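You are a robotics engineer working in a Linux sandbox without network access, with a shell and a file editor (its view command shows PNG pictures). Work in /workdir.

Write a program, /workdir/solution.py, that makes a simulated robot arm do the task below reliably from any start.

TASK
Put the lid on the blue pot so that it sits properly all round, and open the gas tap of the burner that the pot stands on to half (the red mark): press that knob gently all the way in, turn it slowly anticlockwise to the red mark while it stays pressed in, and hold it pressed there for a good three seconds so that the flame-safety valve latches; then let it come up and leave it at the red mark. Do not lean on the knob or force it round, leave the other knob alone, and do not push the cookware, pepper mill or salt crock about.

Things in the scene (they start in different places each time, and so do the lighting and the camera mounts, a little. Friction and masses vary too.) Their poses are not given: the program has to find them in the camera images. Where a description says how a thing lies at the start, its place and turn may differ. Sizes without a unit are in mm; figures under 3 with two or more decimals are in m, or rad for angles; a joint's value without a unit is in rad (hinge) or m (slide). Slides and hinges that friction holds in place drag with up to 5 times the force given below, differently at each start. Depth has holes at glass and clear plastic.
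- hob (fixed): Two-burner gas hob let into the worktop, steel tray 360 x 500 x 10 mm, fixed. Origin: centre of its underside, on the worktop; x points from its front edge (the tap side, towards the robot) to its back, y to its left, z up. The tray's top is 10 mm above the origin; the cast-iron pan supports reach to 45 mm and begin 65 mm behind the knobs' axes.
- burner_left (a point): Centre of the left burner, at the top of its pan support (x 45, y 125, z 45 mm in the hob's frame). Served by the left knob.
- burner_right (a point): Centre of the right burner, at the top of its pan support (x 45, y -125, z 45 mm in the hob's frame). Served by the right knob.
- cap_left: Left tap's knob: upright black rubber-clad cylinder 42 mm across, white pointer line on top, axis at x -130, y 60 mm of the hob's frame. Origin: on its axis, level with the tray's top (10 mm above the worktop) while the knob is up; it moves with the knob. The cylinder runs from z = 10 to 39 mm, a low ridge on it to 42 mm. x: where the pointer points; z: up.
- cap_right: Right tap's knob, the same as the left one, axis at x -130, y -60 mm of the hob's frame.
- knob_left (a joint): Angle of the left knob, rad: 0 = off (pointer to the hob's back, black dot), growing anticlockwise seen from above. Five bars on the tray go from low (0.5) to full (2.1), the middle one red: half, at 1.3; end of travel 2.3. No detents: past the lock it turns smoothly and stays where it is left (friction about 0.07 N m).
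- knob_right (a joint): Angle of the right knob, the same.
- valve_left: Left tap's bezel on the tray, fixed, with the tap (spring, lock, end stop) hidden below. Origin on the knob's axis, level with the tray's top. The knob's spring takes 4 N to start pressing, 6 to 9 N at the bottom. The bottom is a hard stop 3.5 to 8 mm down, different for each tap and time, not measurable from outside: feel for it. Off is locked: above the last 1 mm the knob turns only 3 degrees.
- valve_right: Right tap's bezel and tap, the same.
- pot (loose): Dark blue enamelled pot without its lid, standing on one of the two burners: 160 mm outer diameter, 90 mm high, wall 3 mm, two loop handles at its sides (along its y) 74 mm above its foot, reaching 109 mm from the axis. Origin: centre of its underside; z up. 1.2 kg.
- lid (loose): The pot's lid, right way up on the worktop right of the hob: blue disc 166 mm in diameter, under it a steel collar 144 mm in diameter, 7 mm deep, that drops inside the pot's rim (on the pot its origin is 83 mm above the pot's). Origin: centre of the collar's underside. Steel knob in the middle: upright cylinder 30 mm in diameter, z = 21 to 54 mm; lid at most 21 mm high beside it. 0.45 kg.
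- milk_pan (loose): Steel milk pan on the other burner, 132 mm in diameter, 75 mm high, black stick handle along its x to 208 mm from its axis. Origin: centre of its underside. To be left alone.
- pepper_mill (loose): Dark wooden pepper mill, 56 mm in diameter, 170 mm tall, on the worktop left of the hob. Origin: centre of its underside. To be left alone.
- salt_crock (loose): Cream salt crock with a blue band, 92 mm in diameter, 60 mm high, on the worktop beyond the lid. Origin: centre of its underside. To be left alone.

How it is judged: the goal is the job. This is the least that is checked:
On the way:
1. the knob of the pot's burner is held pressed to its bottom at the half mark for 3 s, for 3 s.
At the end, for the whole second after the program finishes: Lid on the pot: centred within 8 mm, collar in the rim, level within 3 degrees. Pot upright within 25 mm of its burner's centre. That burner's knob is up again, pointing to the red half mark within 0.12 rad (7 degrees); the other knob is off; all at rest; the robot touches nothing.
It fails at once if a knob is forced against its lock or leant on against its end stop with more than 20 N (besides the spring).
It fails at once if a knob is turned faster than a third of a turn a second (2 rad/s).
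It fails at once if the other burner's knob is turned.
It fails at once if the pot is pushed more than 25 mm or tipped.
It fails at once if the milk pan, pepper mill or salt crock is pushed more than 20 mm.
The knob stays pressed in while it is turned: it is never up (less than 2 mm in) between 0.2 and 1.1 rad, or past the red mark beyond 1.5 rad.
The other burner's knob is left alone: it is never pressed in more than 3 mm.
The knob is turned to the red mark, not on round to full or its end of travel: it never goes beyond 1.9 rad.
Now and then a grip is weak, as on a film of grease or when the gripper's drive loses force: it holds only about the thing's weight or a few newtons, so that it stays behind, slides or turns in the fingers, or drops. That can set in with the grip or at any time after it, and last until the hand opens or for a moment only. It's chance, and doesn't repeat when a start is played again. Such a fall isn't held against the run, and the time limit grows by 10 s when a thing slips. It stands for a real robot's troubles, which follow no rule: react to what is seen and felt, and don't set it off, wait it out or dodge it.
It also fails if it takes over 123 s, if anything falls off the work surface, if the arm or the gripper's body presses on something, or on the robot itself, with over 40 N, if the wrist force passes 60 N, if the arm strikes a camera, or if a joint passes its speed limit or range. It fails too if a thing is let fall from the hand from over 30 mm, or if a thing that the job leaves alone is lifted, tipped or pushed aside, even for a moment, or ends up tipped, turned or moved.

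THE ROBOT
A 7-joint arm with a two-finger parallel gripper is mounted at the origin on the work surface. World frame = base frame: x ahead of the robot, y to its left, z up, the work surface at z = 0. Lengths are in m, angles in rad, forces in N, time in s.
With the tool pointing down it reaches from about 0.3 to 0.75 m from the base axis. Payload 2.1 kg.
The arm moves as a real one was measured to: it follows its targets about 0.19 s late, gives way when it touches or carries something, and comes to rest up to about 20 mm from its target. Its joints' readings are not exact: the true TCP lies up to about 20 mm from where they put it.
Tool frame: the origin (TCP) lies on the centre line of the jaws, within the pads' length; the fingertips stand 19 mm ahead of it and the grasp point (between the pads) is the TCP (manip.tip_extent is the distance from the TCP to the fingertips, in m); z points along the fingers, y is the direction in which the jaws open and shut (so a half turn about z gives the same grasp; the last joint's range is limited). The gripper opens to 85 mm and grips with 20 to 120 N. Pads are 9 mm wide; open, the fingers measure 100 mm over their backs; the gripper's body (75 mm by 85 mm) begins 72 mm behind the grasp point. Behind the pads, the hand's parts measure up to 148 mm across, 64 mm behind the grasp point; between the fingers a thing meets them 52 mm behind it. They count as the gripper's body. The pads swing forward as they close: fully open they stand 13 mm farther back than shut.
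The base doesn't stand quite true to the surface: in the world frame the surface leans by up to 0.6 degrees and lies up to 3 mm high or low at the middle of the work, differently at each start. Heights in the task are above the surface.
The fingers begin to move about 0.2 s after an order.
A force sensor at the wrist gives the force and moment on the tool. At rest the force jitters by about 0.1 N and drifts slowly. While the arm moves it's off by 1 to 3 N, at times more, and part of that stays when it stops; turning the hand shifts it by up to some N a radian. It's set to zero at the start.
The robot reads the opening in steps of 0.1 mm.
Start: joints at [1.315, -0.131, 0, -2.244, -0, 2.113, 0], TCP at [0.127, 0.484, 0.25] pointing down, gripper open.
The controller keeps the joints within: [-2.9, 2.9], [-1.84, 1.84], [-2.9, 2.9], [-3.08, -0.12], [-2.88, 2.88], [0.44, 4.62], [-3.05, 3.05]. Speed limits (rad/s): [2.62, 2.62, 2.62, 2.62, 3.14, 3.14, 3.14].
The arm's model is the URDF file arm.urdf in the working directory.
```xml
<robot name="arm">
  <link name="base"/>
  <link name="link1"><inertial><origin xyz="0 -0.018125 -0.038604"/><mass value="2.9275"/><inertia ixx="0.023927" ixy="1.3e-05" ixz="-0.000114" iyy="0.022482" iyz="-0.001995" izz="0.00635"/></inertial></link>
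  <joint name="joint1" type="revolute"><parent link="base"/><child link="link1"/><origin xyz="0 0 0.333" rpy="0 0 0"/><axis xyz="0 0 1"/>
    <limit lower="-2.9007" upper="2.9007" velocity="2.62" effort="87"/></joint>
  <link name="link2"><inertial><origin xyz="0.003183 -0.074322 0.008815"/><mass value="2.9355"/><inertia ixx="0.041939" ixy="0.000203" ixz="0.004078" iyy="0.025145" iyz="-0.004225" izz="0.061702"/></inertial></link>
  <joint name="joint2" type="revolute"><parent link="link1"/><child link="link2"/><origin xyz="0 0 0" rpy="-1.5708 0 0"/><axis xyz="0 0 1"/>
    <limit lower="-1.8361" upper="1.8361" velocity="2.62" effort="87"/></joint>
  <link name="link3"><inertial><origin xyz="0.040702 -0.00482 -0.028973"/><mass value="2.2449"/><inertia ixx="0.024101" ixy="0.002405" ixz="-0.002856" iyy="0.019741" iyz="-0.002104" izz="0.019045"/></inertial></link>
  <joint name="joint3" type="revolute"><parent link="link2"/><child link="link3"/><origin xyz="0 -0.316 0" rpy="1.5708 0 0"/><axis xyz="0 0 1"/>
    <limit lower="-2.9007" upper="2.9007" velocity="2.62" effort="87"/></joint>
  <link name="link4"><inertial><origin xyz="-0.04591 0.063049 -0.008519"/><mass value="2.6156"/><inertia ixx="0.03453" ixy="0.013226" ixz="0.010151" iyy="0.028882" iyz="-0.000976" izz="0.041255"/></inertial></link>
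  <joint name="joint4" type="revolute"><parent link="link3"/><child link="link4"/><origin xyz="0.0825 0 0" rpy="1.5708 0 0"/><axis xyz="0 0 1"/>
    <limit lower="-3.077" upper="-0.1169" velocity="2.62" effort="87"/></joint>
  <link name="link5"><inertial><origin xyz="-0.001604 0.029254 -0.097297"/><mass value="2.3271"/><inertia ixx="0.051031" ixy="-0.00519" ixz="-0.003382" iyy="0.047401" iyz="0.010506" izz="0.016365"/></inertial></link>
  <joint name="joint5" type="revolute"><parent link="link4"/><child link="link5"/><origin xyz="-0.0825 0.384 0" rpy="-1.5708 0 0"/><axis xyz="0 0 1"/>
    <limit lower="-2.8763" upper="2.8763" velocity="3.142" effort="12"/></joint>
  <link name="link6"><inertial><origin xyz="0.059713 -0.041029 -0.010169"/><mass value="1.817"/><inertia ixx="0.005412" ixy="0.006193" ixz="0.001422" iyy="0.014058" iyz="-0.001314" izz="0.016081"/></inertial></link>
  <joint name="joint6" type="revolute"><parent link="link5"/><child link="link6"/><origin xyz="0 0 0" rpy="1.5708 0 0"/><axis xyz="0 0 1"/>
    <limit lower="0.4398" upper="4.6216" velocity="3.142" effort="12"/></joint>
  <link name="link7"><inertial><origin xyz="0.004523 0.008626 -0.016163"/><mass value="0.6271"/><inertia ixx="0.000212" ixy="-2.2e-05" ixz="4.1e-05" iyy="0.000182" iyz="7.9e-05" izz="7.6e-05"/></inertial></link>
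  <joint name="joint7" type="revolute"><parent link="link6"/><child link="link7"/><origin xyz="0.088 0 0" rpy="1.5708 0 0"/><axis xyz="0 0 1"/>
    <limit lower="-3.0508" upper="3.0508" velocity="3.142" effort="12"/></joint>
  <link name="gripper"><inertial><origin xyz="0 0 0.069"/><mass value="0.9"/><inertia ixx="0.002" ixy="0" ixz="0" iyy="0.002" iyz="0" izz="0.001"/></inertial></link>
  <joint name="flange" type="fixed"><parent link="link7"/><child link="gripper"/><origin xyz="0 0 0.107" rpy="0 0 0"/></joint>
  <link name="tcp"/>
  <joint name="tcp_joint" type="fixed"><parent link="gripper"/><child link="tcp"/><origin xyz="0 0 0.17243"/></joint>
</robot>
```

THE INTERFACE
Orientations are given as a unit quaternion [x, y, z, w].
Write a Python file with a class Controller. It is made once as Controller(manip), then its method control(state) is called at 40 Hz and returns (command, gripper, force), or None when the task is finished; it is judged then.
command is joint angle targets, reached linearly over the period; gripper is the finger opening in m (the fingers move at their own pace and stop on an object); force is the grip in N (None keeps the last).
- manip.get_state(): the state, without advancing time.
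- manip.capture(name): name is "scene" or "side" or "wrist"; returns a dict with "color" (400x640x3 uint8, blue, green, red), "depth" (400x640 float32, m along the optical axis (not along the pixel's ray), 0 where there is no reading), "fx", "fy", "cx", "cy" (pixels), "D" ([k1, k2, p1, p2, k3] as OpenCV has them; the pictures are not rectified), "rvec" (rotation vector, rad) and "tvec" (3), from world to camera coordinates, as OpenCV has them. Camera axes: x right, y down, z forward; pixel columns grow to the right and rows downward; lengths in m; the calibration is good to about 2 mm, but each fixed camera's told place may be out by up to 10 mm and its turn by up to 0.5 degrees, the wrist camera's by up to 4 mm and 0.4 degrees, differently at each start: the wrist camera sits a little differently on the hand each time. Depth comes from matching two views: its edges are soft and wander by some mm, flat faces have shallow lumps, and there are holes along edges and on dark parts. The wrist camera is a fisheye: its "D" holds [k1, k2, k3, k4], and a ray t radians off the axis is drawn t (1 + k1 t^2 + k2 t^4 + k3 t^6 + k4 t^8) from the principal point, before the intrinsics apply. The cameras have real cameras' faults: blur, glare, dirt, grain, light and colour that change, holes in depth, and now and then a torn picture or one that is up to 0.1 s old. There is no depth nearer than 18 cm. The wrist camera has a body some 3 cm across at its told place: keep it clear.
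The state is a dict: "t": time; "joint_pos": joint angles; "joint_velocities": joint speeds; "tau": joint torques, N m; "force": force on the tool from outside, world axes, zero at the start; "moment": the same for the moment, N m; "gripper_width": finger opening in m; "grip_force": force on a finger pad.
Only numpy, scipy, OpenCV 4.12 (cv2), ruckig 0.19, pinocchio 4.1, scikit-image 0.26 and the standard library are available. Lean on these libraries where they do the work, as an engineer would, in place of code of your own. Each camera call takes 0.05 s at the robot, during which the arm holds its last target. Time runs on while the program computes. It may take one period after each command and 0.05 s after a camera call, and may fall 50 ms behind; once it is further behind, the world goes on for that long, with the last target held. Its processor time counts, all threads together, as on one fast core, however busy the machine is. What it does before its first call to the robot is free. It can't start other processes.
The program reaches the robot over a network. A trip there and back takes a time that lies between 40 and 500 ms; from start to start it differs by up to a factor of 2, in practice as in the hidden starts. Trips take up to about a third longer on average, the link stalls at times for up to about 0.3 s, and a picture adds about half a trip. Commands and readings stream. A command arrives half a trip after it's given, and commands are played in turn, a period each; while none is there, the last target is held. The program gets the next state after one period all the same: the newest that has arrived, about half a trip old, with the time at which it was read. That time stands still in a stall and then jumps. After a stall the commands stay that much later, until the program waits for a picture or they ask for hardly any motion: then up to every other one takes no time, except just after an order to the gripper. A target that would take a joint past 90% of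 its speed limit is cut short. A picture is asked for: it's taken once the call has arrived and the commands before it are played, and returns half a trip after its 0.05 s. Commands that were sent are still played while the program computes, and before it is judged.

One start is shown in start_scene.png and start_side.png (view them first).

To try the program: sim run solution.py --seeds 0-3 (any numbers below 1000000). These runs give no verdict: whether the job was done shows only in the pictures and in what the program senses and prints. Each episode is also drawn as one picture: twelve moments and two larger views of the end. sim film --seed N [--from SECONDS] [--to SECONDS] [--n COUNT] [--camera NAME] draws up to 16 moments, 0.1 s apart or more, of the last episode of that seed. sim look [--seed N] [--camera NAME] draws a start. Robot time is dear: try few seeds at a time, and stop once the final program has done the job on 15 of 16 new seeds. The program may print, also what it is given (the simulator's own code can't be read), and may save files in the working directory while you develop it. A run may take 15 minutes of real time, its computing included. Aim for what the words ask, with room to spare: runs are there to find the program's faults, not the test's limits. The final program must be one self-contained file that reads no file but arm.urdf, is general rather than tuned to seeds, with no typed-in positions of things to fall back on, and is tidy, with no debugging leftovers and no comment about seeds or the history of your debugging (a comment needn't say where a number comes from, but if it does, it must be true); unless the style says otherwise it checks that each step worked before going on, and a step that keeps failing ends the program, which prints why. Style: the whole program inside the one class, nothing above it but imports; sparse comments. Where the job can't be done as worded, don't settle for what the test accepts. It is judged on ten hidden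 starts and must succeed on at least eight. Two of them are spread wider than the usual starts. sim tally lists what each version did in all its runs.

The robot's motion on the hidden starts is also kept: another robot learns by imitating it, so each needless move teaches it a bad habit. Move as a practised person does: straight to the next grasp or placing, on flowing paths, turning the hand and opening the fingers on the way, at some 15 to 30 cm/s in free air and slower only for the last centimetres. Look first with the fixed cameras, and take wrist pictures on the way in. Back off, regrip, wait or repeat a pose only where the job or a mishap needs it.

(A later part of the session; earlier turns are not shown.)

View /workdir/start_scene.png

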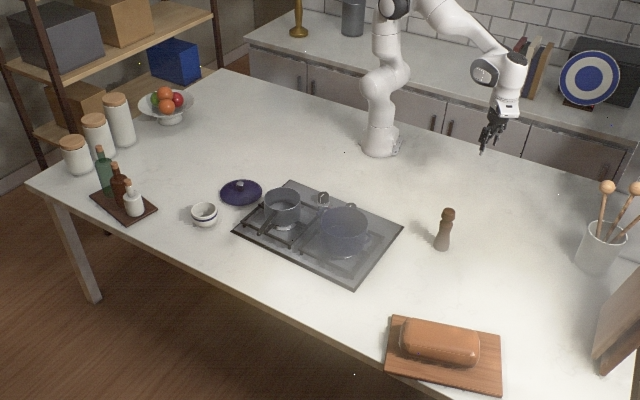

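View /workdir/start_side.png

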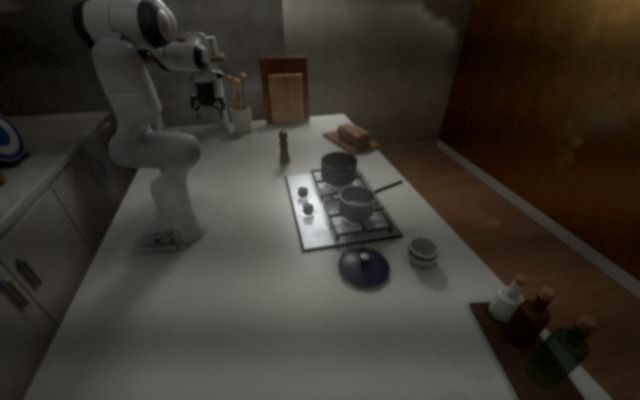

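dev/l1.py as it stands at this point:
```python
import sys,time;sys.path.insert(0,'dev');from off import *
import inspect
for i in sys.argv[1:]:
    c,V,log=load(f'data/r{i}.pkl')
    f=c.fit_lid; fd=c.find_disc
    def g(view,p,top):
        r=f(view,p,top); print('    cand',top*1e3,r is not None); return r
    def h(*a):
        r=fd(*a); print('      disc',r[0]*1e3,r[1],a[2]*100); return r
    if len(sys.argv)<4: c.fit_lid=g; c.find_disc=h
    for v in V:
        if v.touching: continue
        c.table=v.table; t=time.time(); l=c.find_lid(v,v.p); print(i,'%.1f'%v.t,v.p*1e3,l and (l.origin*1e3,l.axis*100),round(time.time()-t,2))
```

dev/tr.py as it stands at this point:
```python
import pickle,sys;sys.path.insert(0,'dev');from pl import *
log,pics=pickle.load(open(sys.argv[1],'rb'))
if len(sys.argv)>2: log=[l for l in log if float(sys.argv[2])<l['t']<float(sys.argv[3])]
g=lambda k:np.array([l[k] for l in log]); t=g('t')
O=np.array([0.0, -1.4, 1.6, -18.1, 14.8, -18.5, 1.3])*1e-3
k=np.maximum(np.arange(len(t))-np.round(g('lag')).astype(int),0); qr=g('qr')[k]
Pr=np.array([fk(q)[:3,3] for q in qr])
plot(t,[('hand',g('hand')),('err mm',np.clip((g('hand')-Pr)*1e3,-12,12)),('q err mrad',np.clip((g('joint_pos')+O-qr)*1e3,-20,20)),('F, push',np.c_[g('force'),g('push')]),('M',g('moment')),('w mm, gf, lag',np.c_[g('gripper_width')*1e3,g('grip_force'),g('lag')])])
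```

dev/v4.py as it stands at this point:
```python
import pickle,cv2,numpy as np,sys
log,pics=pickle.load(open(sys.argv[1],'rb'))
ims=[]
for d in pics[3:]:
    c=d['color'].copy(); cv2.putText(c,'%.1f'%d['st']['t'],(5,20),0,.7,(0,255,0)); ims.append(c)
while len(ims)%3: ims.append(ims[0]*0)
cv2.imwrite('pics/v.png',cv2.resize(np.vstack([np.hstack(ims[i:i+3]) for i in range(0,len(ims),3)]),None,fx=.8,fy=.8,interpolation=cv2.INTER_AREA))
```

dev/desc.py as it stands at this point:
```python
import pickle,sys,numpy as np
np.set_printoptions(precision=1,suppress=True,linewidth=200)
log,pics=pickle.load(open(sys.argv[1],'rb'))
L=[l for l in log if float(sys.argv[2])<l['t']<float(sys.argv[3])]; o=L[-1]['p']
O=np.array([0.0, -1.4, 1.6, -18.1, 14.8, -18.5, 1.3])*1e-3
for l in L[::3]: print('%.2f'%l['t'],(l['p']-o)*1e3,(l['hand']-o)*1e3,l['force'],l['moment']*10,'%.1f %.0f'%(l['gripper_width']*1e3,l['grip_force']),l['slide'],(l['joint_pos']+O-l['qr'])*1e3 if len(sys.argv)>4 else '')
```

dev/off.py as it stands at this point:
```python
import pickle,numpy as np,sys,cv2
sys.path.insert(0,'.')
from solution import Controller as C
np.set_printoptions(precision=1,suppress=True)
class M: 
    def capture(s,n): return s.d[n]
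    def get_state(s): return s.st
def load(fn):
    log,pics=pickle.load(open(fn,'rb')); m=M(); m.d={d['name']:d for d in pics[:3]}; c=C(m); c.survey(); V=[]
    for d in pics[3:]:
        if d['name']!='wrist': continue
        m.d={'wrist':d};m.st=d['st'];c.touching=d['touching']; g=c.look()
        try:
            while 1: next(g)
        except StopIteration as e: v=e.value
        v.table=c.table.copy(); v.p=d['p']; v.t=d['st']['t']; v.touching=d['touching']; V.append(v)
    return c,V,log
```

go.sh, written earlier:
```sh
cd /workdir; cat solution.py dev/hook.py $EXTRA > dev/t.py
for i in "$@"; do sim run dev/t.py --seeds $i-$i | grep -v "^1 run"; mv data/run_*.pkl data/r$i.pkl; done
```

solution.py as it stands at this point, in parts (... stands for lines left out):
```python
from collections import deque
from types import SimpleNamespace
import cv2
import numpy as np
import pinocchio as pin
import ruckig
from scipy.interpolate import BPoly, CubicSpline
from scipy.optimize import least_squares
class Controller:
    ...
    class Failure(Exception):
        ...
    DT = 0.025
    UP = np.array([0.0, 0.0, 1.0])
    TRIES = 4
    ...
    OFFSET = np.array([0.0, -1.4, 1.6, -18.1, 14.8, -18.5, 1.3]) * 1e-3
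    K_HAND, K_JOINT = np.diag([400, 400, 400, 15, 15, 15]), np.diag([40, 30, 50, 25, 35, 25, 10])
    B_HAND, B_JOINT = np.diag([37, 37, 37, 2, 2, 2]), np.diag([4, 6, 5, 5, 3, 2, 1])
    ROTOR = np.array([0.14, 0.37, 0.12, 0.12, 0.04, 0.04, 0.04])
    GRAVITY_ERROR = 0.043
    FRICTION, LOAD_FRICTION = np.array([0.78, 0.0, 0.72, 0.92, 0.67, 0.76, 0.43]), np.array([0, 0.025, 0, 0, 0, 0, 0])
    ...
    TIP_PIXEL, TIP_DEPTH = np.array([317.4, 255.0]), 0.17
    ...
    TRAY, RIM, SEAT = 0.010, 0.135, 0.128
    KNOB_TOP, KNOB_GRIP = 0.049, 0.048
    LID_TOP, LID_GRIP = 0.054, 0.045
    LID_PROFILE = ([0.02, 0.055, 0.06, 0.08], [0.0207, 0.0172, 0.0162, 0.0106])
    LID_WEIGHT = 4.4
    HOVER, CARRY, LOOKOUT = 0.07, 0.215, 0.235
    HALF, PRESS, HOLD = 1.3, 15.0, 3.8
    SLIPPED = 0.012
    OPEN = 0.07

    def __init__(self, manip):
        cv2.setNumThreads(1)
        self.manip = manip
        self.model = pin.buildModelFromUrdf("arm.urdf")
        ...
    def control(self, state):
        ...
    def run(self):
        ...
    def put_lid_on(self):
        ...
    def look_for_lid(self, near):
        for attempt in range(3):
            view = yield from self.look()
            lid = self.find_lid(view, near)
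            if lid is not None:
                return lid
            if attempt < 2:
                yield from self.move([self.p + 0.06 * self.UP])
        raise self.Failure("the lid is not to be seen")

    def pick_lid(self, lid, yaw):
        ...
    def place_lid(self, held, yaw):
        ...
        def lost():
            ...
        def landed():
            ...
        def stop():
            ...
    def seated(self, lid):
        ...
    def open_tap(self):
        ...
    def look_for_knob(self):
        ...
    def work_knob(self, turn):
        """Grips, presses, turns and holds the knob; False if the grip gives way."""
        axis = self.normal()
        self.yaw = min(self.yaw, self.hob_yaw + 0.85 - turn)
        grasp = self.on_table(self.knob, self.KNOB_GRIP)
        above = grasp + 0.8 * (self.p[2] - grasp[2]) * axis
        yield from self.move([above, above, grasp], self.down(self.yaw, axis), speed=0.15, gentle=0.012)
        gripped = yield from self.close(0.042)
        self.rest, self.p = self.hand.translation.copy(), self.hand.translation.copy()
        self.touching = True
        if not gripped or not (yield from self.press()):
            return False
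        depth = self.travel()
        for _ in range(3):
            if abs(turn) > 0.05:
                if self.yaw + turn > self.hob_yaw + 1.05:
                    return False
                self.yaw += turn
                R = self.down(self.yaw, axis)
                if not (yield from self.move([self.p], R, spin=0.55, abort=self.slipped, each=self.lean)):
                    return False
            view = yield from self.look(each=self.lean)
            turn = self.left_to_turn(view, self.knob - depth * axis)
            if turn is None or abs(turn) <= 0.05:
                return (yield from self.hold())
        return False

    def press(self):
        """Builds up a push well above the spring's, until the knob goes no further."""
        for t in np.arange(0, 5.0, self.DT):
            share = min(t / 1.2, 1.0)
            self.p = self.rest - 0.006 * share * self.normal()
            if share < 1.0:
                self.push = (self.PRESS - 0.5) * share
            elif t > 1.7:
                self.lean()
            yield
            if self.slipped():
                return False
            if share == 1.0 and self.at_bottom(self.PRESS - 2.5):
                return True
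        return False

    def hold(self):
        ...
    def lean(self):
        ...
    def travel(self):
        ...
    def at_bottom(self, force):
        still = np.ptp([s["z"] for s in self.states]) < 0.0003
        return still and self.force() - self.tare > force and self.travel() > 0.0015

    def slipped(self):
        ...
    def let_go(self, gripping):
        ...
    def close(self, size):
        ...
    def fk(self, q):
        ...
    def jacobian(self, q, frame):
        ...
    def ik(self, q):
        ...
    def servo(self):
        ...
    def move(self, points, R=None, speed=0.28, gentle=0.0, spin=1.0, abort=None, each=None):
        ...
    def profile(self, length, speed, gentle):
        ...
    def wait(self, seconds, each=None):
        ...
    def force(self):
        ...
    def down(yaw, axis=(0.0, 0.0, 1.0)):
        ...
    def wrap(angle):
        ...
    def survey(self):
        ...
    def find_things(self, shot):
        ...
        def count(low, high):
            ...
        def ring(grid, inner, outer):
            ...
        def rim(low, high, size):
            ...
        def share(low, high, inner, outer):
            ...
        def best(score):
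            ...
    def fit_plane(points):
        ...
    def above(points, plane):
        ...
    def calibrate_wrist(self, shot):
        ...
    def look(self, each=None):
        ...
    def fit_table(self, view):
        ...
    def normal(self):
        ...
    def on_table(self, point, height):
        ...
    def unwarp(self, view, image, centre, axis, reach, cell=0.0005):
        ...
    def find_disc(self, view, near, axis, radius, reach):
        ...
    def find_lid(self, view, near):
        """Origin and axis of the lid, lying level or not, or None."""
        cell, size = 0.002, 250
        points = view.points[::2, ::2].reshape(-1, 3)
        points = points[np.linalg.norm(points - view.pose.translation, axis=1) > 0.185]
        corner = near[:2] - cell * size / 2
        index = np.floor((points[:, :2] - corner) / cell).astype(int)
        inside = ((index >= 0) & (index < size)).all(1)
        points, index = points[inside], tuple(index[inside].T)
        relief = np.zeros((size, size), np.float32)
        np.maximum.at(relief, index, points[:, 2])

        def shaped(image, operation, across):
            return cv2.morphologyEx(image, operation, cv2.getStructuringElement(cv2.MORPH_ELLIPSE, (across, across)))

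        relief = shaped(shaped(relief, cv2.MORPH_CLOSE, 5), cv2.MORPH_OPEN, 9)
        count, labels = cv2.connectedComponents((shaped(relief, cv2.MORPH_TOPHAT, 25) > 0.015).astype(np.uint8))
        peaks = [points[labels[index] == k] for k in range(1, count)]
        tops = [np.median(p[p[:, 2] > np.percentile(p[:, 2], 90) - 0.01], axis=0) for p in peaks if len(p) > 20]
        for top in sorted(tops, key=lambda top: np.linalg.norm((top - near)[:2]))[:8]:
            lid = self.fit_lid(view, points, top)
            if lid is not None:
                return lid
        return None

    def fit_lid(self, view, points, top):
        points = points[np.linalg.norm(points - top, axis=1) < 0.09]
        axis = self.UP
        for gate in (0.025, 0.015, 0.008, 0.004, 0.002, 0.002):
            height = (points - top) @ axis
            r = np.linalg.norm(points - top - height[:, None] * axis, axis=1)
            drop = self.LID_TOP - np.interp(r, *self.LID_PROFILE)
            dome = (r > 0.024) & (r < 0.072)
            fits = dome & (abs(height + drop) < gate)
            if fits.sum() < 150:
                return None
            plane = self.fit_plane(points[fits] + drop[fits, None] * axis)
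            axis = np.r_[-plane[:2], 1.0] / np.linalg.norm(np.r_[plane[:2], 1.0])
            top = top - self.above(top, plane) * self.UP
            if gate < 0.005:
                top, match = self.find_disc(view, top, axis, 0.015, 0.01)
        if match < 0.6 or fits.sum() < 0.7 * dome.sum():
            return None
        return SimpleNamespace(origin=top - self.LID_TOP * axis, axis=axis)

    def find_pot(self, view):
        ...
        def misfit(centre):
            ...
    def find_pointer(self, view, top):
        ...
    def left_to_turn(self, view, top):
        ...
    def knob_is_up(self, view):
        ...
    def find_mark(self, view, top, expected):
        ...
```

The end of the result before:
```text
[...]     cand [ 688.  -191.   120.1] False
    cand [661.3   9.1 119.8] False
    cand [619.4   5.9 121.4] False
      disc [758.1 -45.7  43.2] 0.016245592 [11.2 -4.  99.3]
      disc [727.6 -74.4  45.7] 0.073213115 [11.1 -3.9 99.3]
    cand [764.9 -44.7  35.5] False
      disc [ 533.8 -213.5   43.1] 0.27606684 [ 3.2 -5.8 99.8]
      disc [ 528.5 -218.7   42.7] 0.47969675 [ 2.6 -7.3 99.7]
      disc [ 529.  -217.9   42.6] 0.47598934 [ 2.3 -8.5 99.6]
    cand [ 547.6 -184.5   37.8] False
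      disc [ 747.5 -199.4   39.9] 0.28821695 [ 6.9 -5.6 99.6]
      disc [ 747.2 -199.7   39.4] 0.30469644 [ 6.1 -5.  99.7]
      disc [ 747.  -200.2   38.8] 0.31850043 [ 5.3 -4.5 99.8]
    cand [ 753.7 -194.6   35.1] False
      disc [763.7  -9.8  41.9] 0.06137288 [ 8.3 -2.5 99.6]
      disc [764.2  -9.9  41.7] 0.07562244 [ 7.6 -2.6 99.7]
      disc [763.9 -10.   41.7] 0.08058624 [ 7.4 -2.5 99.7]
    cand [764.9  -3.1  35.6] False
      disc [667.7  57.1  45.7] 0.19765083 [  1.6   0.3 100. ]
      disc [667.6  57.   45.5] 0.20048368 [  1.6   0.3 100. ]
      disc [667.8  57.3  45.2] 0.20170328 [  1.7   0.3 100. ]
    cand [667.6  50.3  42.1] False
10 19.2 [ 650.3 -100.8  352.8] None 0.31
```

```bash
cd /workdir; python - <<'E'
s=open('solution.py').read()
def rep(a,b):
    global s
    assert s.count(a)==1,a
    s=s.replace(a,b)
rep("[:2]))[:8]:","[:2])):")
rep("cell, size = 0.002, 250","cell, size = 0.002, 340")
rep('''                top, match = self.find_disc(view, top, axis, 0.015, 0.01)
''','''                top, match = self.find_disc(view, top, axis, 0.015, 0.01)
                if match < 0.35:
                    return None
''')
open('solution.py','w').write(s)
E
python dev/l1.py 9 10 0 5 | grep -v "^  "; EXTRA=dev/iA.py bash dev/go.sh 9; EXTRA=dev/iB.py bash dev/go.sh 10
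```

```text
9 7.3 [ 450.7 -331.3  115. ] (array([ 450.8, -333.8,    2.7]), array([  1.2,   0. , 100. ])) 0.1
9 12.8 [ 527.5 -136.   236.6] (array([ 451.2, -333.2,    2.4]), array([  1.5,   0.5, 100. ])) 0.27
9 14.5 [ 527.5 -136.   296.6] (array([ 450.6, -333.2,    2.3]), array([  1.4,   0.4, 100. ])) 0.37
9 16.3 [ 527.5 -136.   356.6] (array([ 451.2, -333.3,    2.3]), array([  1.4,   0.3, 100. ])) 0.46
10 7.6 [ 397.3 -414.   115. ] (array([ 394.1, -426.8,   -0.9]), array([  1.,  -0., 100.])) 0.08
10 12.9 [ 587.  -168.9  212.3] (array([ 596.6, -196.9,   78.3]), array([-45.5, -64.7,  61.2])) 0.12
10 15.6 [ 650.3 -100.8  232.8] (array([ 579.9, -259.2,   20.2]), array([ -1.1, -27.9,  96. ])) 0.33
10 17.4 [ 650.3 -100.8  292.8] (array([ 579.6, -258.9,   20.3]), array([ -1.1, -28. ,  96. ])) 0.43
10 19.2 [ 650.3 -100.8  352.8] (array([ 579. , -259.2,   20.3]), array([ -1.1, -27.7,  96.1])) 0.3
0 6.6 [ 460.  -392.7  115. ] (array([ 464.3, -397.2,    1.3]), array([  0.3,   0.1, 100. ])) 0.12
0 11.3 [ 580.1 -183.1  215.9] None 0.23
0 15.6 [639.3 -87.7 230.2] (array([639.5, -89.2, 130.9]), array([  0.3,   0.2, 100. ])) 0.14
0 18.1 [469.8  -0.7 121.6] None 0.33
0 32.4 [468.3  -7.2 120.9] None 0.24
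5 7.2 [ 480.  -439.3  115. ] (array([ 479.6, -435.3,   -4.5]), array([  0.2,  -0.9, 100. ])) 0.08
5 13.2 [631.2  92.7 214.7] None 0.24
5 17.4 [664.1 202.2 231.5] (array([662.1, 203.2, 128.9]), array([ -0. ,  -0.7, 100. ])) 0.11
5 19.8 [484.8 149.1 119.1] None 0.21
5 33.9 [486.1 146.6 117.9] None 0.25
seed 9: ran (50.43 s, 1.58 s of it while the program computed)
  peaks (forces smoothed over 0.04 s; joint_speed as a share of its limit): {'wrist_N': 19.7, 'joint_speed': 0.38}
  printed:
      0.0 survey pot [649.3 179.3   0. ] lid [ 446.7 -327.3    0. ] knob [478.1 103.4   0. ] yaw 0.05 mount [1.9 1.3 0. ]
      7.5 lid [ 450.7 -333.8    2.7] [10.5  1.3] table [-12.8  -0.6   8.2]
      9.6 held [-0.7  0.  46. ] w 0.0272 gf 62
     11.0 placed False [-163.8 -439.4   34. ] F 0.9
    The lid slipped out of the fingers.
     12.8 lid [ 450.8 -332.9    2.4] [12.5  3.8] table [-13.2  -1.    8. ]
     12.8 seated False [-198.5 -512.2 -124.9] tilt 0.16
    The lid is not on the pot; taking it again.
     15.6 lid [ 451.6 -334.     2.7] [10.7  0.8] table [-12.6  -0.8   8.2]
     17.7 held [-0.7  0.  46. ] w 0.0272 gf 62
     21.1 pot [656.7 171.4   0. ] table [-12.4  -2.1   8.1] F -4.6
     23.4 placed True [ 0.2 -0.6  0. ] F -2.0
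     25.5 lid [657.5 170.8 127.8] [9.2 2.1] table [-12.3  -2.8   8.6]
     25.5 seated True [ 0.7 -0.6 -0.3] tilt 0.18
     28.1 pointer 0.054 to go None top [482.6  94.6  49.6]
     28.1 mark-exp -0.014
     30.2 grip err [ 0.3 -0.7  0.4] w 0.0376 gf 80
     31.8 press True travel 6.9 F 13.2
     34.0 let go travel 14.1 F 6.0
     36.1 pointer 0.749 to go 0.591 top [481.3  93.6  49.7]
    The tap is not latched at the red mark; taking the knob again.
     38.4 grip err [ 0.6 -0.2  0.8] w 0.0367 gf 80
     39.9 press True travel 2.2 F 13.0
     42.3 pointer None to go None top [481.2  93.6  47.5]
     46.1 let go travel 2.3 F 14.7
     48.8 pointer 1.334 to go 0.005 top [482.2  93.8  49.7]
    Done: the lid is on and the tap is at the red mark.
seed 9 drawn, picture: /workdir/pics/film_25_9.png
seed 10: ran (20.87 s, 1.07 s of it while the program computed)
  peaks (forces smoothed over 0.04 s; joint_speed as a share of its limit): {'wrist_N': 6.21, 'joint_speed': 0.31}
  printed:
      0.0 survey pot [661.3 -76.7   0. ] lid [ 397.3 -415.3    0. ] knob [490.8  -3.7   0. ] yaw -0.07 mount [-1.8  2.3  0. ]
      7.3 lid [ 394.  -427.    -0.9] [10.3 -0.1] table [-11.6   1.9   4.4]
      9.5 held [-0.8  0.  46. ] w 0.0274 gf 62
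     12.7 pot [657.9 -91.3   0. ] table [-11.5   0.9   5.5] F -4.1
     13.5 placed False [-61.2 -72.8  49.1] F 0.2
    The lid slipped out of the fingers.
     15.5 lid table [-11.6   0.4   6.2]
     17.4 lid table [-11.6   0.5   6.2]
     19.2 lid table [-11.5   0.6   6.1]
    Stopped: the lid is not to be seen
seed 10 drawn, picture: /workdir/pics/film_26_10.png
```

```bash
cd /workdir; python dev/tr.py data/r9.pkl 29 48; python dev/v4.py data/r10.pkl; python dev/desc.py data/r9.pkl 37.8 40.2 | cut -c1-110
```

View /workdir/pics/p.png

View /workdir/pics/v.png

```text
37.82 [-0.5  0.2  5.2] [ 0.1 -0.3  6.3] [-0.5 -1.  -0.6] [ 0.1 -0.1  0.1] 69.9 0 [-0.3  1.   1.  -1.  -1.   1.
37.89 [-0.5  0.2  5.2] [ 0.  -0.3  5.9] [-0.8 -0.7  0.1] [ 0.3 -0.   0.3] 69.9 0 [-0.3  1.   1.  -1.  -1.   1.
37.95 [-0.5  0.2  5.2] [ 0.  -0.3  5.9] [-0.7 -0.9  0.1] [ 0.3 -0.1  0.2] 69.9 0 [-0.3  0.9  1.  -1.  -1.   1.
38.02 [-0.5  0.2  5.2] [ 0.  -0.3  5.8] [-0.7 -1.1 -0.1] [ 0.3 -0.1  0.5] 69.9 0 [-0.3  0.8  1.  -1.  -1.   1.
38.09 [-0.5  0.2  5.2] [ 0.  -0.3  5.8] [-0.7 -0.9 -0.3] [ 0.2 -0.2 -0.1] 62.9 0 [-0.3  0.7  1.  -1.  -1.   1.
38.17 [-0.5  0.2  5.2] [ 0.  -0.3  5.8] [-0.8 -0.7 -0.3] [ 0.  -0.2  0.1] 51.6 0 [-0.3  0.6  1.  -1.  -1.   1.
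38.22 [-0.5  0.2  5.2] [ 0.  -0.3  5.7] [-0.6 -0.7 -0.1] [ 0.3 -0.3  0.2] 44.1 0 [-0.3  0.5  1.  -1.  -1.   1.
38.29 [-0.5  0.2  5.2] [0.2 0.1 6.1] [-4.3 -1.1  4.7] [-1.1 10.6 -0.1] 36.8 80 [-0.3  0.7  1.  -1.  -0.7  1.  
38.39 [-0.5  0.2  5.2] [0.1 0.  6. ] [-2.8 -1.5  3.8] [-1.9  6.3  0. ] 36.7 80 [-0.3  0.9  1.  -1.  -0.3  1.  
38.49 [0.1 0.  5.7] [0.1 0.  6. ] [-2.8 -1.6  3.7] [-2.2  6.2  0.2] 36.7 80 [-0.7 -0.1  0.3  0.5 -0.1 -0.5 -0.
38.53 [0.1 0.  5.4] [0.1 0.  6. ] [-2.8 -1.6  3.8] [-2.3  6.1  0.2] 36.7 80 [-0.5  0.7  0.1  0.8 -0.   0.1 -0.
38.61 [0.1 0.  5. ] [0.1 0.  6. ] [-2.9 -1.5  3.7] [-1.9  6.3  0.2] 36.7 80 [-0.2  0.9  0.   0.5 -0.   0.8 -0.
38.70 [0.1 0.  4.6] [0.1 0.  6. ] [-2.9 -1.5  3.8] [-2.1  6.5  0.2] 36.7 80 [-0.1  1.   0.   0.2 -0.   0.9 -0.
38.77 [0.1 0.  4.2] [0.1 0.  6. ] [-2.9 -1.6  3.8] [-2.1  6.3  0.1] 36.7 80 [-0.1  1.   0.   0.1 -0.   1.  -0.
38.84 [0.1 0.  3.9] [0.1 0.  6. ] [-2.8 -1.5  3.8] [-2.1  6.3  0.1] 36.7 80 [-0.  1.  0.  0. -0.  1.  0.] 
38.91 [0.  0.  3.5] [0.1 0.  6. ] [-2.9 -1.6  3.6] [-2.   6.2  0.1] 36.7 80 [-0.  1.  0.  0. -0.  1.  0.] 
39.01 [0.  0.  3.1] [0.1 0.  6.1] [-3.1 -1.2  2.9] [-1.3  6.5  0.3] 36.7 80 [-0.  1.  0. -0. -0.  1.  0.] 
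39.06 [0.  0.  2.7] [0.1 0.  6.1] [-2.9 -1.4  3.6] [-1.3  6.3  0.2] 36.7 80 [-0.  1.  0. -0. -0.  1.  0.] 
39.13 [0.  0.  2.4] [ 0. -0.  6.] [-2.4 -1.   3.5] [-0.4  5.6  0.1] 36.7 80 [-0.  1.  0.  0. -0.  1.  0.] 
39.20 [0. 0. 2.] [ 0. -0.  6.] [-2.4 -1.   3.6] [-0.6  5.6  0.2] 36.7 80 [-0.  1.  0.  0. -0.  1.  0.] 
39.30 [0.  0.  1.6] [-0.1 -0.   5.9] [-1.8 -0.8  4.6] [ 0.1  3.1 -0. ] 36.7 80 [-0.  1.  0.  0. -0.  1.  0.] 
39.38 [0.  0.  1.2] [-0.1 -0.   5.7] [-0.9 -0.7  5.4] [0.1 0.9 0.1] 36.7 80 [-0.  1.  0.  0. -0.  1.  0.] 
39.47 [0.  0.  0.9] [-0.2 -0.   5.5] [-1.3 -0.8  6.6] [ 0.   1.1 -0. ] 36.7 80 [-0.  1.  0.  0. -0.  1.  0.] 
39.48 [0.  0.  0.5] [-0.2 -0.   5.4] [-1.2 -0.8  6.5] [-0.1  1.5  0.2] 36.7 80 [-0.  1.  0.  0. -0.  1.  0.] 
39.56 [0.  0.  0.1] [-0.2 -0.   5.1] [-1.3 -0.5  7.4] [-0.   1.6  0.1] 36.7 80 [-0.  1.  0.  0. -0.  1.  0.] 
39.69 [0. 0. 0.] [-0.2 -0.1  4.2] [-1.2 -1.   8.3] [-0.2  0.7 -0.2] 36.7 80 [-0.  1.  0.  0. -0.  1.  0.] 
39.76 [0. 0. 0.] [-0.2 -0.   3.8] [-3.  -1.  12.9] [-1.3  6.1 -0.1] 36.7 80 [-0.   0.7  0.   0.  -0.   0.7  0.
39.81 [0. 0. 0.] [-0.2 -0.   3.8] [-2.8 -1.1 13.1] [-1.1  6.1 -0.1] 36.7 81 [-0.   0.4  0.   0.  -0.   0.4  0.
39.88 [0. 0. 0.] [-0.2 -0.   3.8] [-2.7 -1.1 13.4] [-0.9  5.9 -0.2] 36.7 81 [-0.   0.2  0.   0.  -0.   0.2 -0.
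39.98 [0. 0. 0.] [-0.2 -0.   3.8] [-2.8 -1.1 14.5] [-1.2  6.2  0.1] 36.7 81 [-0.   0.1  0.   0.  -0.   0.1 -0.
40.04 [0. 0. 0.] [-0.2 -0.   3.7] [-2.7 -1.1 15.4] [-1.2  6.2  0. ] 36.7 81 [-0.  0.  0.  0. -0.  0. -1.] 
40.12 [0. 0. 0.] [-0.2 -0.   3.7] [-2.9 -1.1 16.7] [-1.1  6.6  0. ] 36.7 81 [-0.  0.  0.  0. -0.  0. -1.]
```

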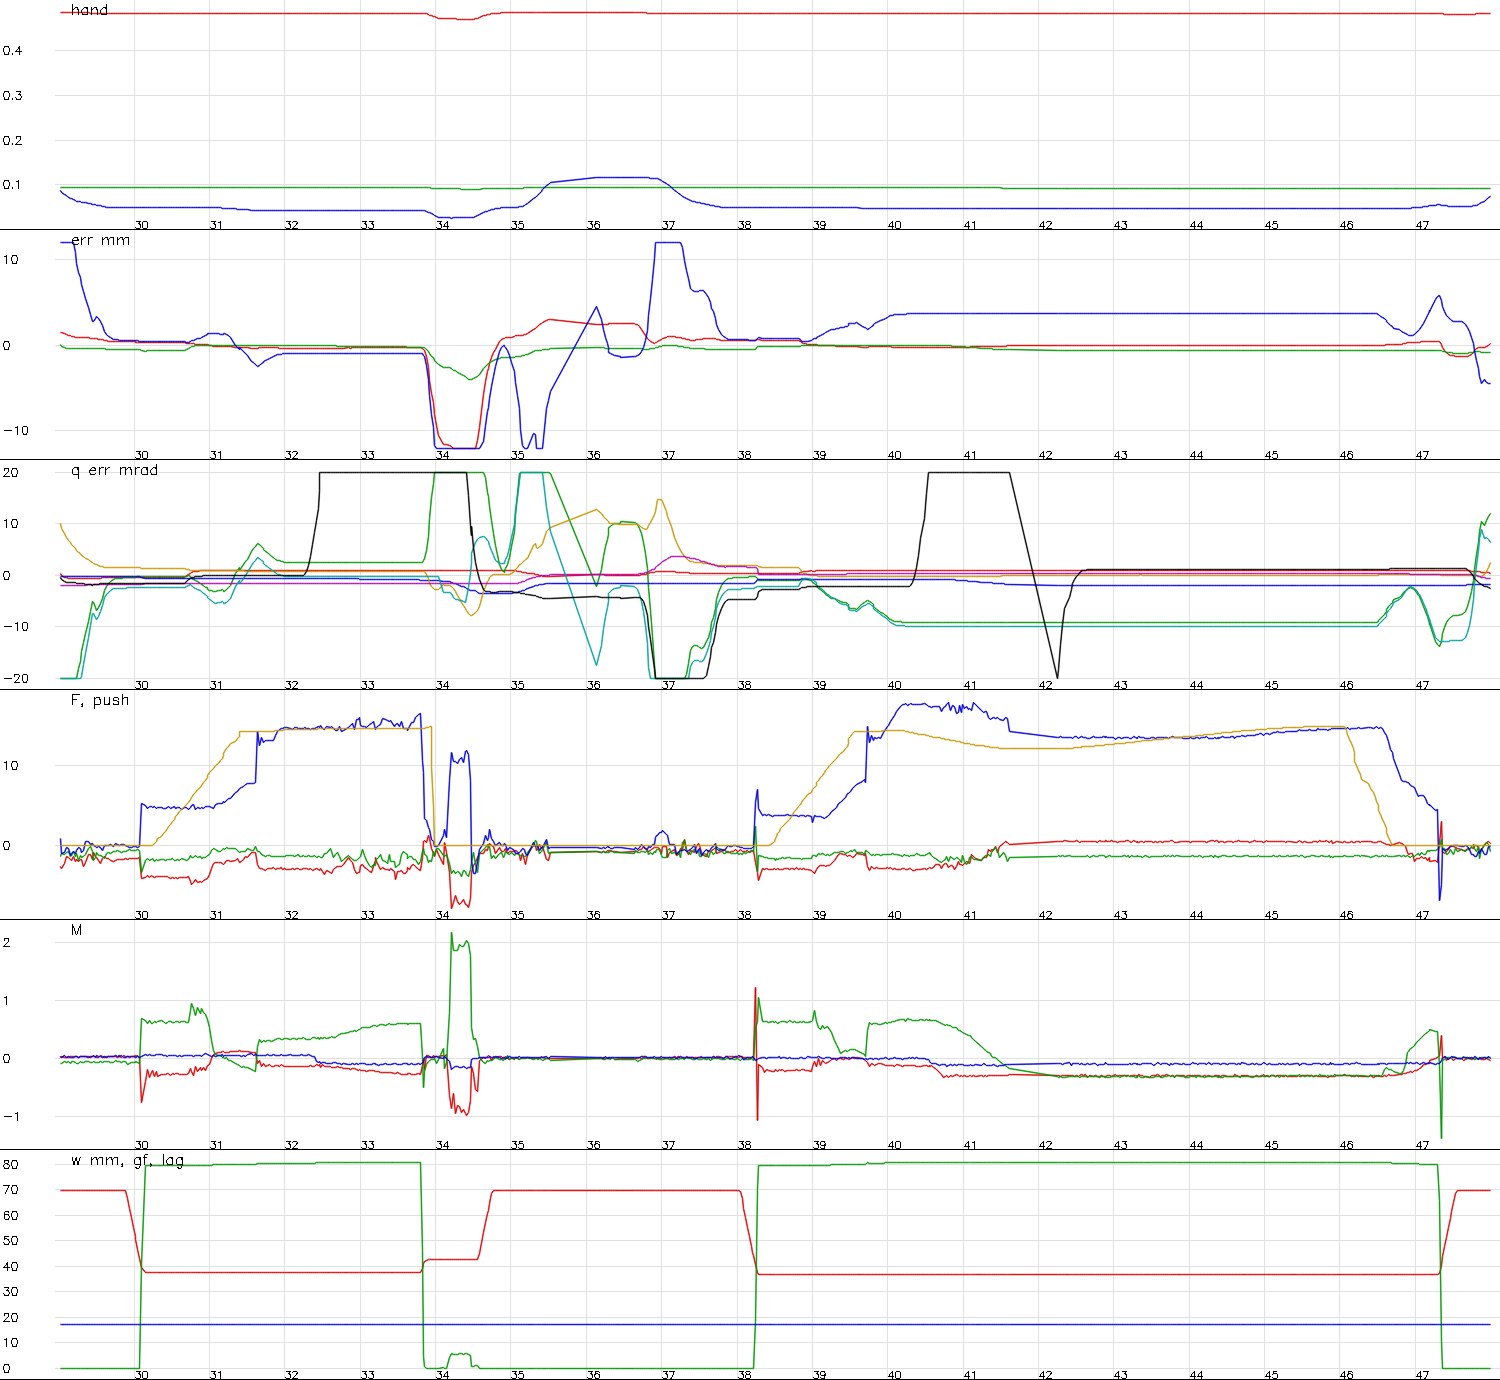

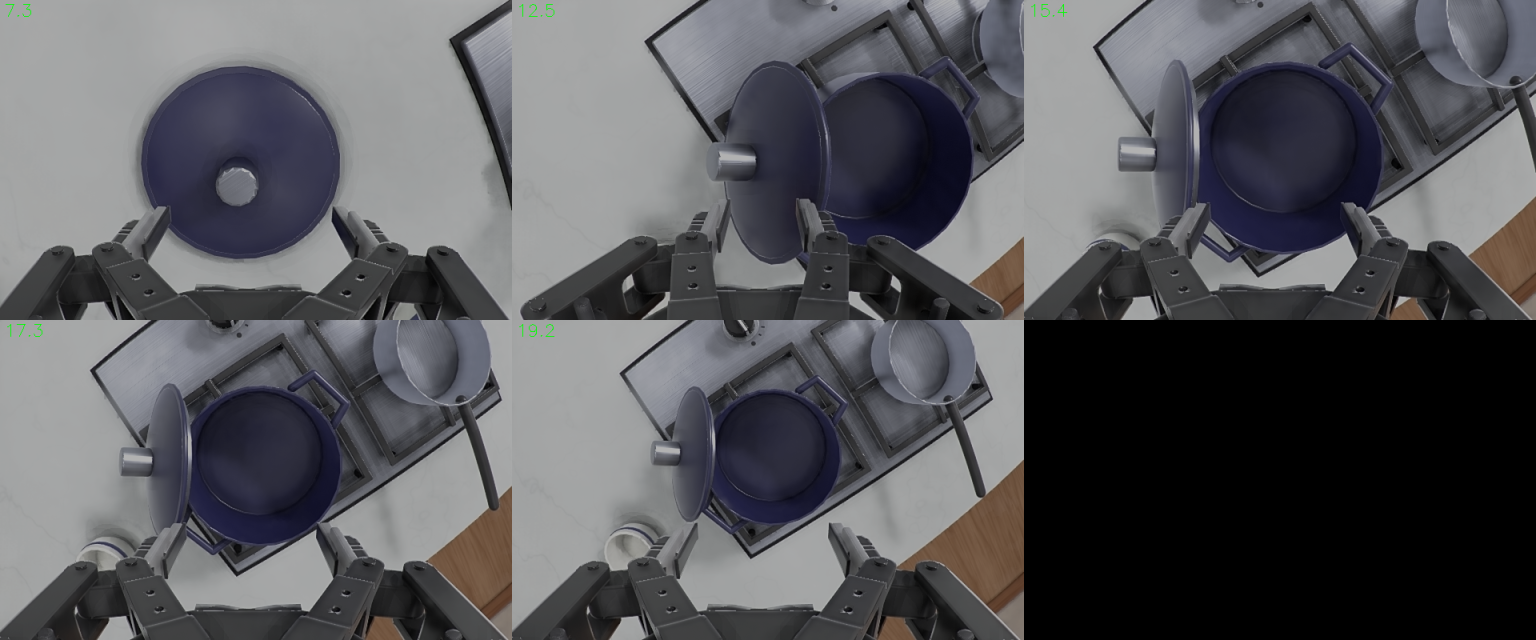

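```bash
cd /workdir; python dev/desc.py data/r9.pkl 46.0 47.7 | cut -c1-100; python - <<'E'
import sys;sys.path.insert(0,'dev');from off import *
ims=[]
for i in (9,6,5):
    log,pics=pickle.load(open(f'data/r{i}.pkl','rb'))
    d=[d for d in pics if d['touching']][-1]; ims.append(cv2.resize(d['color'][160:360,220:420],None,fx=2.5,fy=2.5))
    T=[l for l in log if l['touching'] and l['grip_force']>70]; print(i,[round(l['hand'][2]*1e3,1) for l in T[::25]],T[-1]['hand'][2])
cv2.imwrite('pics/v.png',np.hstack(ims))
E
```

View /workdir/pics/v.png

```text
46.03 [  0.4  -0.2 -65.2] [  0.4  -0.9 -61.5] [ 0.5 -1.3 14.5] [-3. -3. -1.] 36.7 81 [ 0.  0.  0.  0
46.10 [  0.4  -0.2 -64.7] [  0.3  -0.9 -61.5] [ 0.4 -1.3 14.7] [-3.  -2.9 -0.8] 36.7 81 [ 0.  -0.6  
46.17 [  0.4  -0.2 -64.1] [  0.4  -0.9 -61.5] [ 0.5 -1.3 14.6] [-3.1 -2.9 -0.9] 36.7 81 [ 0.  -0.9  
46.19 [  0.4  -0.2 -63.4] [  0.4  -0.9 -61.5] [ 0.4 -1.2 14.6] [-3.  -2.9 -0.8] 36.7 81 [ 0.  -1.   
46.27 [  0.4  -0.2 -62.7] [  0.3  -0.9 -61.5] [ 0.4 -1.3 14.5] [-2.9 -3.  -0.9] 36.7 81 [ 0.  -1.   
46.40 [  0.4  -0.2 -62.1] [  0.3  -0.9 -61.5] [ 0.5 -1.4 14.7] [-3.  -2.9 -0.9] 36.7 81 [ 0.  -1.   
46.49 [  0.4  -0.2 -61.4] [  0.3  -0.9 -61.5] [ 0.5 -1.2 14.8] [-3.  -3.1 -1. ] 36.7 81 [ 0.  -1.   
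46.54 [  0.5  -0.2 -60.7] [  0.3  -0.9 -61.5] [ 0.5 -1.4 14.7] [-3.1 -3.  -0.8] 36.7 81 [ 0.  -1.   
46.62 [  0.5  -0.2 -60.1] [  0.4  -0.8 -61.5] [ 0.2 -1.2 13.8] [-3.  -1.6 -1. ] 36.7 81 [ 0.  -1.   
46.67 [  0.5  -0.2 -59.4] [  0.4  -0.8 -61.4] [ 0.1 -1.3 12. ] [-2.9 -1.9 -0.8] 36.7 81 [ 0.  -1.   
46.79 [  0.5  -0.2 -59.2] [  0.5  -0.8 -61.3] [ 0.4 -1.2  8.9] [-2.8 -2.6 -0.9] 36.7 80 [ 0.  -1.   
46.87 [  0.5  -0.2 -59.2] [  0.6  -0.8 -61.1] [-0.  -1.3  8. ] [-2.5 -1.  -0.9] 36.7 80 [ 0.  -0.9  
46.94 [  0.5  -0.2 -59.2] [  0.7  -0.8 -60.7] [-1.  -1.4  7.5] [-2.3  1.8 -0.6] 36.7 80 [ 0.  -0.5  
47.02 [  0.5  -0.2 -59.2] [  0.8  -0.8 -59.7] [-1.6 -1.1  6.6] [-2.1  2.8 -0.8] 36.7 80 [ 0.  -0.3  
47.08 [  0.5  -0.2 -59.2] [  0.8  -0.8 -58.3] [-1.3 -0.8  6.3] [-1.5  3.7 -0.9] 36.7 80 [ 0.  -0.1  
47.16 [  0.5  -0.2 -59.2] [  0.9  -0.8 -56.4] [-1.8 -0.5  5.3] [-0.8  4.5 -0.8] 36.7 80 [-0.3  0.3  
47.19 [  0.5  -0.2 -58.4] [  0.9  -0.8 -55.5] [-1.9 -0.6  5.1] [-0.4  5.  -0.6] 36.7 80 [-0.8 -0.4  
47.32 [  0.4  -0.2 -54.8] [  0.9  -0.8 -53.5] [ 0.3 -0.1 -6.8] [ 0.5 -1.2 -0.8] 37.3 66 [-0.9 -0.8  
47.39 [  0.4  -0.1 -47.3] [ -0.2  -1.  -55.3] [-0.9 -0.4 -0.6] [ 0.4 -0.1  0.3] 47.6 0 [-0.8 -1.   1
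47.47 [  0.3  -0.1 -36.2] [ -0.7  -1.1 -56.2] [-0.1 -0.4  0. ] [0.1 0.2 0.1] 58.9 0 [-0.6 -1.   1.  
47.51 [  0.2  -0.1 -23.2] [ -0.8  -1.1 -56.4] [-0.1 -1.   0. ] [-0.4  0.4  0.2] 65.1 0 [-0.3 -1.   1
47.62 [  0.1  -0.  -10.4] [ -0.8  -1.1 -56.5] [-0.4 -0.4 -0.1] [0. 0. 0.] 69.9 0 [-0. -1.  1.  1.  1
47.69 [0. 0. 0.] [ -0.8  -1.1 -56.5] [-0.3 -0.4 -0. ] [-0.  -0.   0.2] 69.9 0 [ 0.2 -1.   1.   1.   
9 [np.float64(49.0), np.float64(49.2), np.float64(44.2), np.float64(42.1), np.float64(42.1), np.float64(42.1), np.float64(49.5), np.float64(49.5), np.float64(47.3), np.float64(47.2), np.float64(47.2), np.float64(47.3), np.float64(47.3), np.float64(47.3), np.float64(47.3), np.float64(47.2), np.float64(47.2), np.float64(47.2), np.float64(47.4)] 0.051706544659903875
6 [np.float64(55.3), np.float64(55.9), np.float64(50.5), np.float64(50.4), np.float64(50.4), np.float64(50.4), np.float64(50.4), np.float64(50.5), np.float64(50.5), np.float64(50.5), np.float64(50.5), np.float64(50.5), np.float64(50.5), np.float64(50.5), np.float64(50.5), np.float64(50.8)] 0.05680994110098353
5 [np.float64(48.6), np.float64(48.7), np.float64(43.1), np.float64(41.6), np.float64(41.6), np.float64(41.6), np.float64(41.5), np.float64(41.5), np.float64(41.5), np.float64(41.5), np.float64(41.5), np.float64(41.5), np.float64(41.5), np.float64(41.5), np.float64(41.5), np.float64(43.2)] 0.04950059522080613
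```

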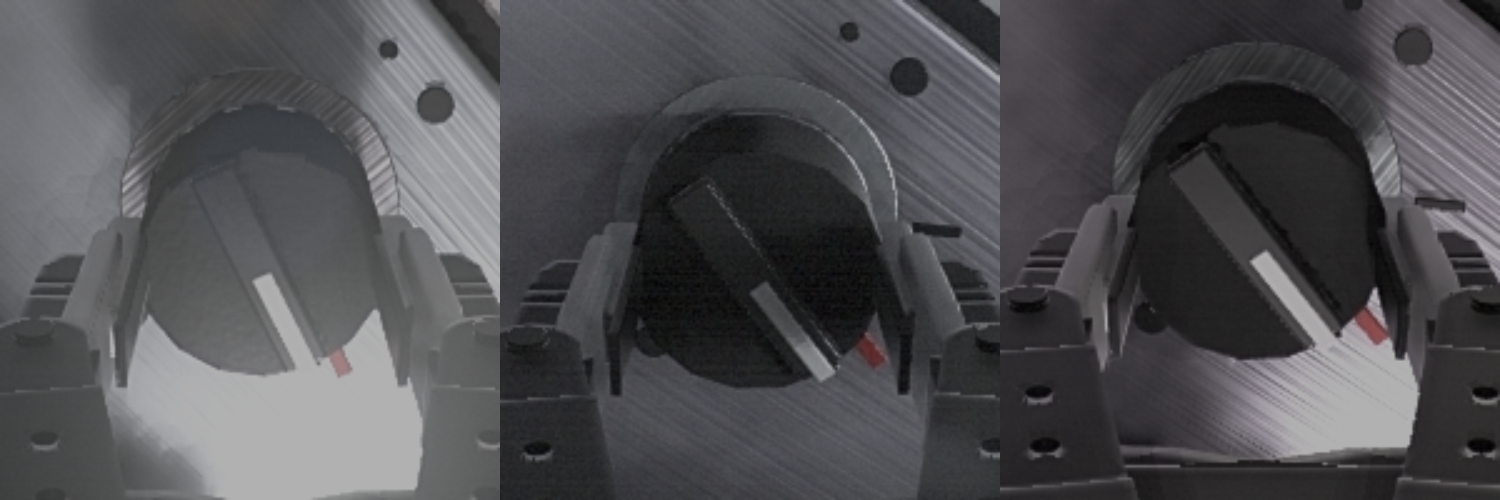

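```bash
cd /workdir; python - <<'E'
s=open('solution.py').read()
def rep(a,b):
    global s
    assert s.count(a)==1,a
    s=s.replace(a,b)
rep(" and self.travel() > 0.0015","")
rep("        depth = self.travel()\n","")
rep("self.knob - depth * axis","self.knob - self.STROKE * axis")
rep("self.rest - 0.006 * share","self.rest - self.STROKE * share")
rep("SLIPPED = 0.012","STROKE, SLIPPED = 0.006, 0.012")
rep('''            if lid is not None:
                return lid
            if attempt < 2:''','''            if lid is not None and lid.axis[2] < 0.7:
                raise self.Failure("the lid stands too steeply to be taken by its knob")
            if lid is not None:
                return lid
            if attempt < 2:''')
rep('"the lid is not to be seen"','"no lid lying knob up is to be seen"')
open('solution.py','w').write(s)
E
python - <<'E'
import sys;sys.path.insert(0,'dev');from off import *
for i in range(10):
    c,V,log=load(f'data/r{i}.pkl')
    for v in V:
        if np.linalg.norm((v.p-c.knob)[:2])>.04: continue
        c.table=v.table
        if v.touching: print(i,[c.find_pointer(v,c.knob-d*c.UP) for d in(.002,.006,.009)])
        else: c.knob=c.find_disc(v,c.on_table(c.knob,.049),c.normal(),.021,.045)[0]
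E
(cat dev/injA.py; echo 'COND=lambda s:np.linalg.norm((s.p-s.pot)[:2])<.345; KNOB=False') > dev/iB.py
(cat dev/injA.py; echo 'COND=lambda s:np.linalg.norm((s.p-s.pot)[:2])<.085; KNOB=False') > dev/iC.py
EXTRA=dev/iB.py bash dev/go.sh 10; EXTRA=dev/iC.py bash dev/go.sh 11
```

```text
0 [None, np.float64(1.1577699584174552), np.float64(1.1569016237376744)]
1 [np.float64(1.3492783523082013), np.float64(1.3516298170261338), np.float64(1.3535880180619502)]
2 [np.float64(1.1588835439650527), np.float64(1.1593245160738506), np.float64(1.1593732061127047)]
3 [np.float64(1.2677361347543343), np.float64(1.267738438030742), np.float64(1.2684839697541834)]
4 [np.float64(1.161259051633285), np.float64(1.162279180550502), np.float64(1.1609244864609987)]
5 [None, np.float64(1.2250552513566983), np.float64(1.225377386058198)]
6 [None, np.float64(1.2049569398571651), np.float64(1.2056848908137723)]
6 [None, np.float64(1.250697690380406), np.float64(1.2520032508214407)]
7 [np.float64(1.2368197184235312), np.float64(1.2372595028709221), np.float64(1.238350354450437)]
8 [np.float64(1.3391061383717544), np.float64(1.3401345359263466), np.float64(1.3399303928484565)]
9 [None, np.float64(1.332298489598523), np.float64(1.3332981136121542)]
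seed 10: ran (44.94 s, 1.18 s of it while the program computed)
  peaks (forces smoothed over 0.04 s; joint_speed as a share of its limit): {'wrist_N': 16.81, 'joint_speed': 0.38}
  printed:
      0.0 survey pot [661.3 -78.    0. ] lid [ 396.  -416.7    0. ] knob [490.8  -3.2   0. ] yaw -0.06 mount [-1.8  2.3  0. ]
      7.7 lid [ 394.  -426.8   -0.9] [ 9.3 -0.6] table [-11.8   1.9   4.5]
     10.0 held [-0.8  0.  46. ] w 0.0274 gf 63
     13.2 placed False [-68.9 -90.9  49.4] F 0.1
    The lid slipped out of the fingers.
     15.0 lid [ 492.1 -281.8    1. ] [ 11.  -16.4] table [-11.7   0.9   5.5]
     15.0 seated False [-169.2 -203.8 -124.7] tilt 0.89
    The lid is not on the pot; taking it again.
     17.4 lid [ 492.  -282.     0.3] [  8.8 -21.1] table [-11.7   1.3   5. ]
     19.6 held [-0.7  0.  46. ] w 0.0274 gf 62
     22.2 pot [658.1 -91.5   0. ] table [-11.4   0.8   5.5] F -3.5
     24.4 placed True [ 0.7 -0.   0.5] F -0.8
     26.6 lid [659.  -92.1 126.6] [10.2  1.6] table [-11.4   0.5   6.2]
     26.6 seated True [ 0.9 -0.6 -0.1] tilt 0.13
     29.2 pointer -0.074 to go None top [486.6 -16.5  48.6]
     29.2 mark-exp -0.011
     31.4 grip err [ 0.8 -0.2  0.7] w 0.0378 gf 80
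     33.0 press True travel 4.4 F 13.0
     36.6 pointer 1.218 to go -0.003 top [486.5 -16.5  42.6]
     40.4 let go travel 4.5 F 16.4
     43.2 pointer 1.217 to go -0.002 top [487.1 -15.2  48.5]
    Done: the lid is on and the tap is at the red mark.
seed 10 drawn, picture: /workdir/pics/film_27_10.png
seed 11: ran (45.87 s, 1.07 s of it while the program computed)
  peaks (forces smoothed over 0.04 s; joint_speed as a share of its limit): {'wrist_N': 16.38, 'joint_speed': 0.4}
  printed:
      0.0 survey pot [633.3 178.    0. ] lid [ 434.7 -452.7    0. ] knob [453.6 125.7   0. ] yaw -0.08 mount [1.6 3.3 0. ]
      7.6 lid [ 432.1 -446.5   -2.1] [-5.1 -0.6] table [ 4.   1.6 -3.1]
      9.9 held [-0.9  0.  46.2] w 0.0274 gf 63
     13.7 pot [635.5 181.    0. ] table [ 4.6  0.6 -5.9] F -4.7
     15.5 placed True [ 3.7 -0.3 26.2] F -0.6
     17.6 lid [616.9 125.  131.2] [-6.6  3. ] table [ 4.6 -0.  -6. ]
     17.6 seated False [-18.6 -56.    6.3] tilt 0.21
    The lid is not on the pot; taking it again.
     19.3 lid [616.8 124.7 131.2] [-4.8  0.5] table [ 4.6  0.2 -6. ]
     21.5 held [-1.2  0.  45.3] w 0.0274 gf 61
     23.3 pot [635.  180.2   0. ] table [ 4.6  0.6 -5.9] F -4.4
     25.6 placed True [ 0.1 -0.3 -0.8] F -1.9
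     27.8 lid [635.8 180.8 124.3] [-6.2  1.4] table [ 4.6 -0.2 -6. ]
     27.8 seated True [ 0.7  0.5 -0.6] tilt 0.11
     30.3 pointer -0.103 to go None top [455.6 129.9  44.3]
     30.3 mark-exp -0.012
     32.4 grip err [-0.1 -0.6  0.2] w 0.0377 gf 80
     33.8 press True travel 5.0 F 13.1
     37.5 pointer 1.178 to go 0.008 top [455.7 129.9  38.3]
     41.3 let go travel 5.2 F 15.4
     44.1 pointer 1.177 to go 0.009 top [454.9 130.9  44.4]
    Done: the lid is on and the tap is at the red mark.
seed 11 drawn, picture: /workdir/pics/film_28_11.png
```

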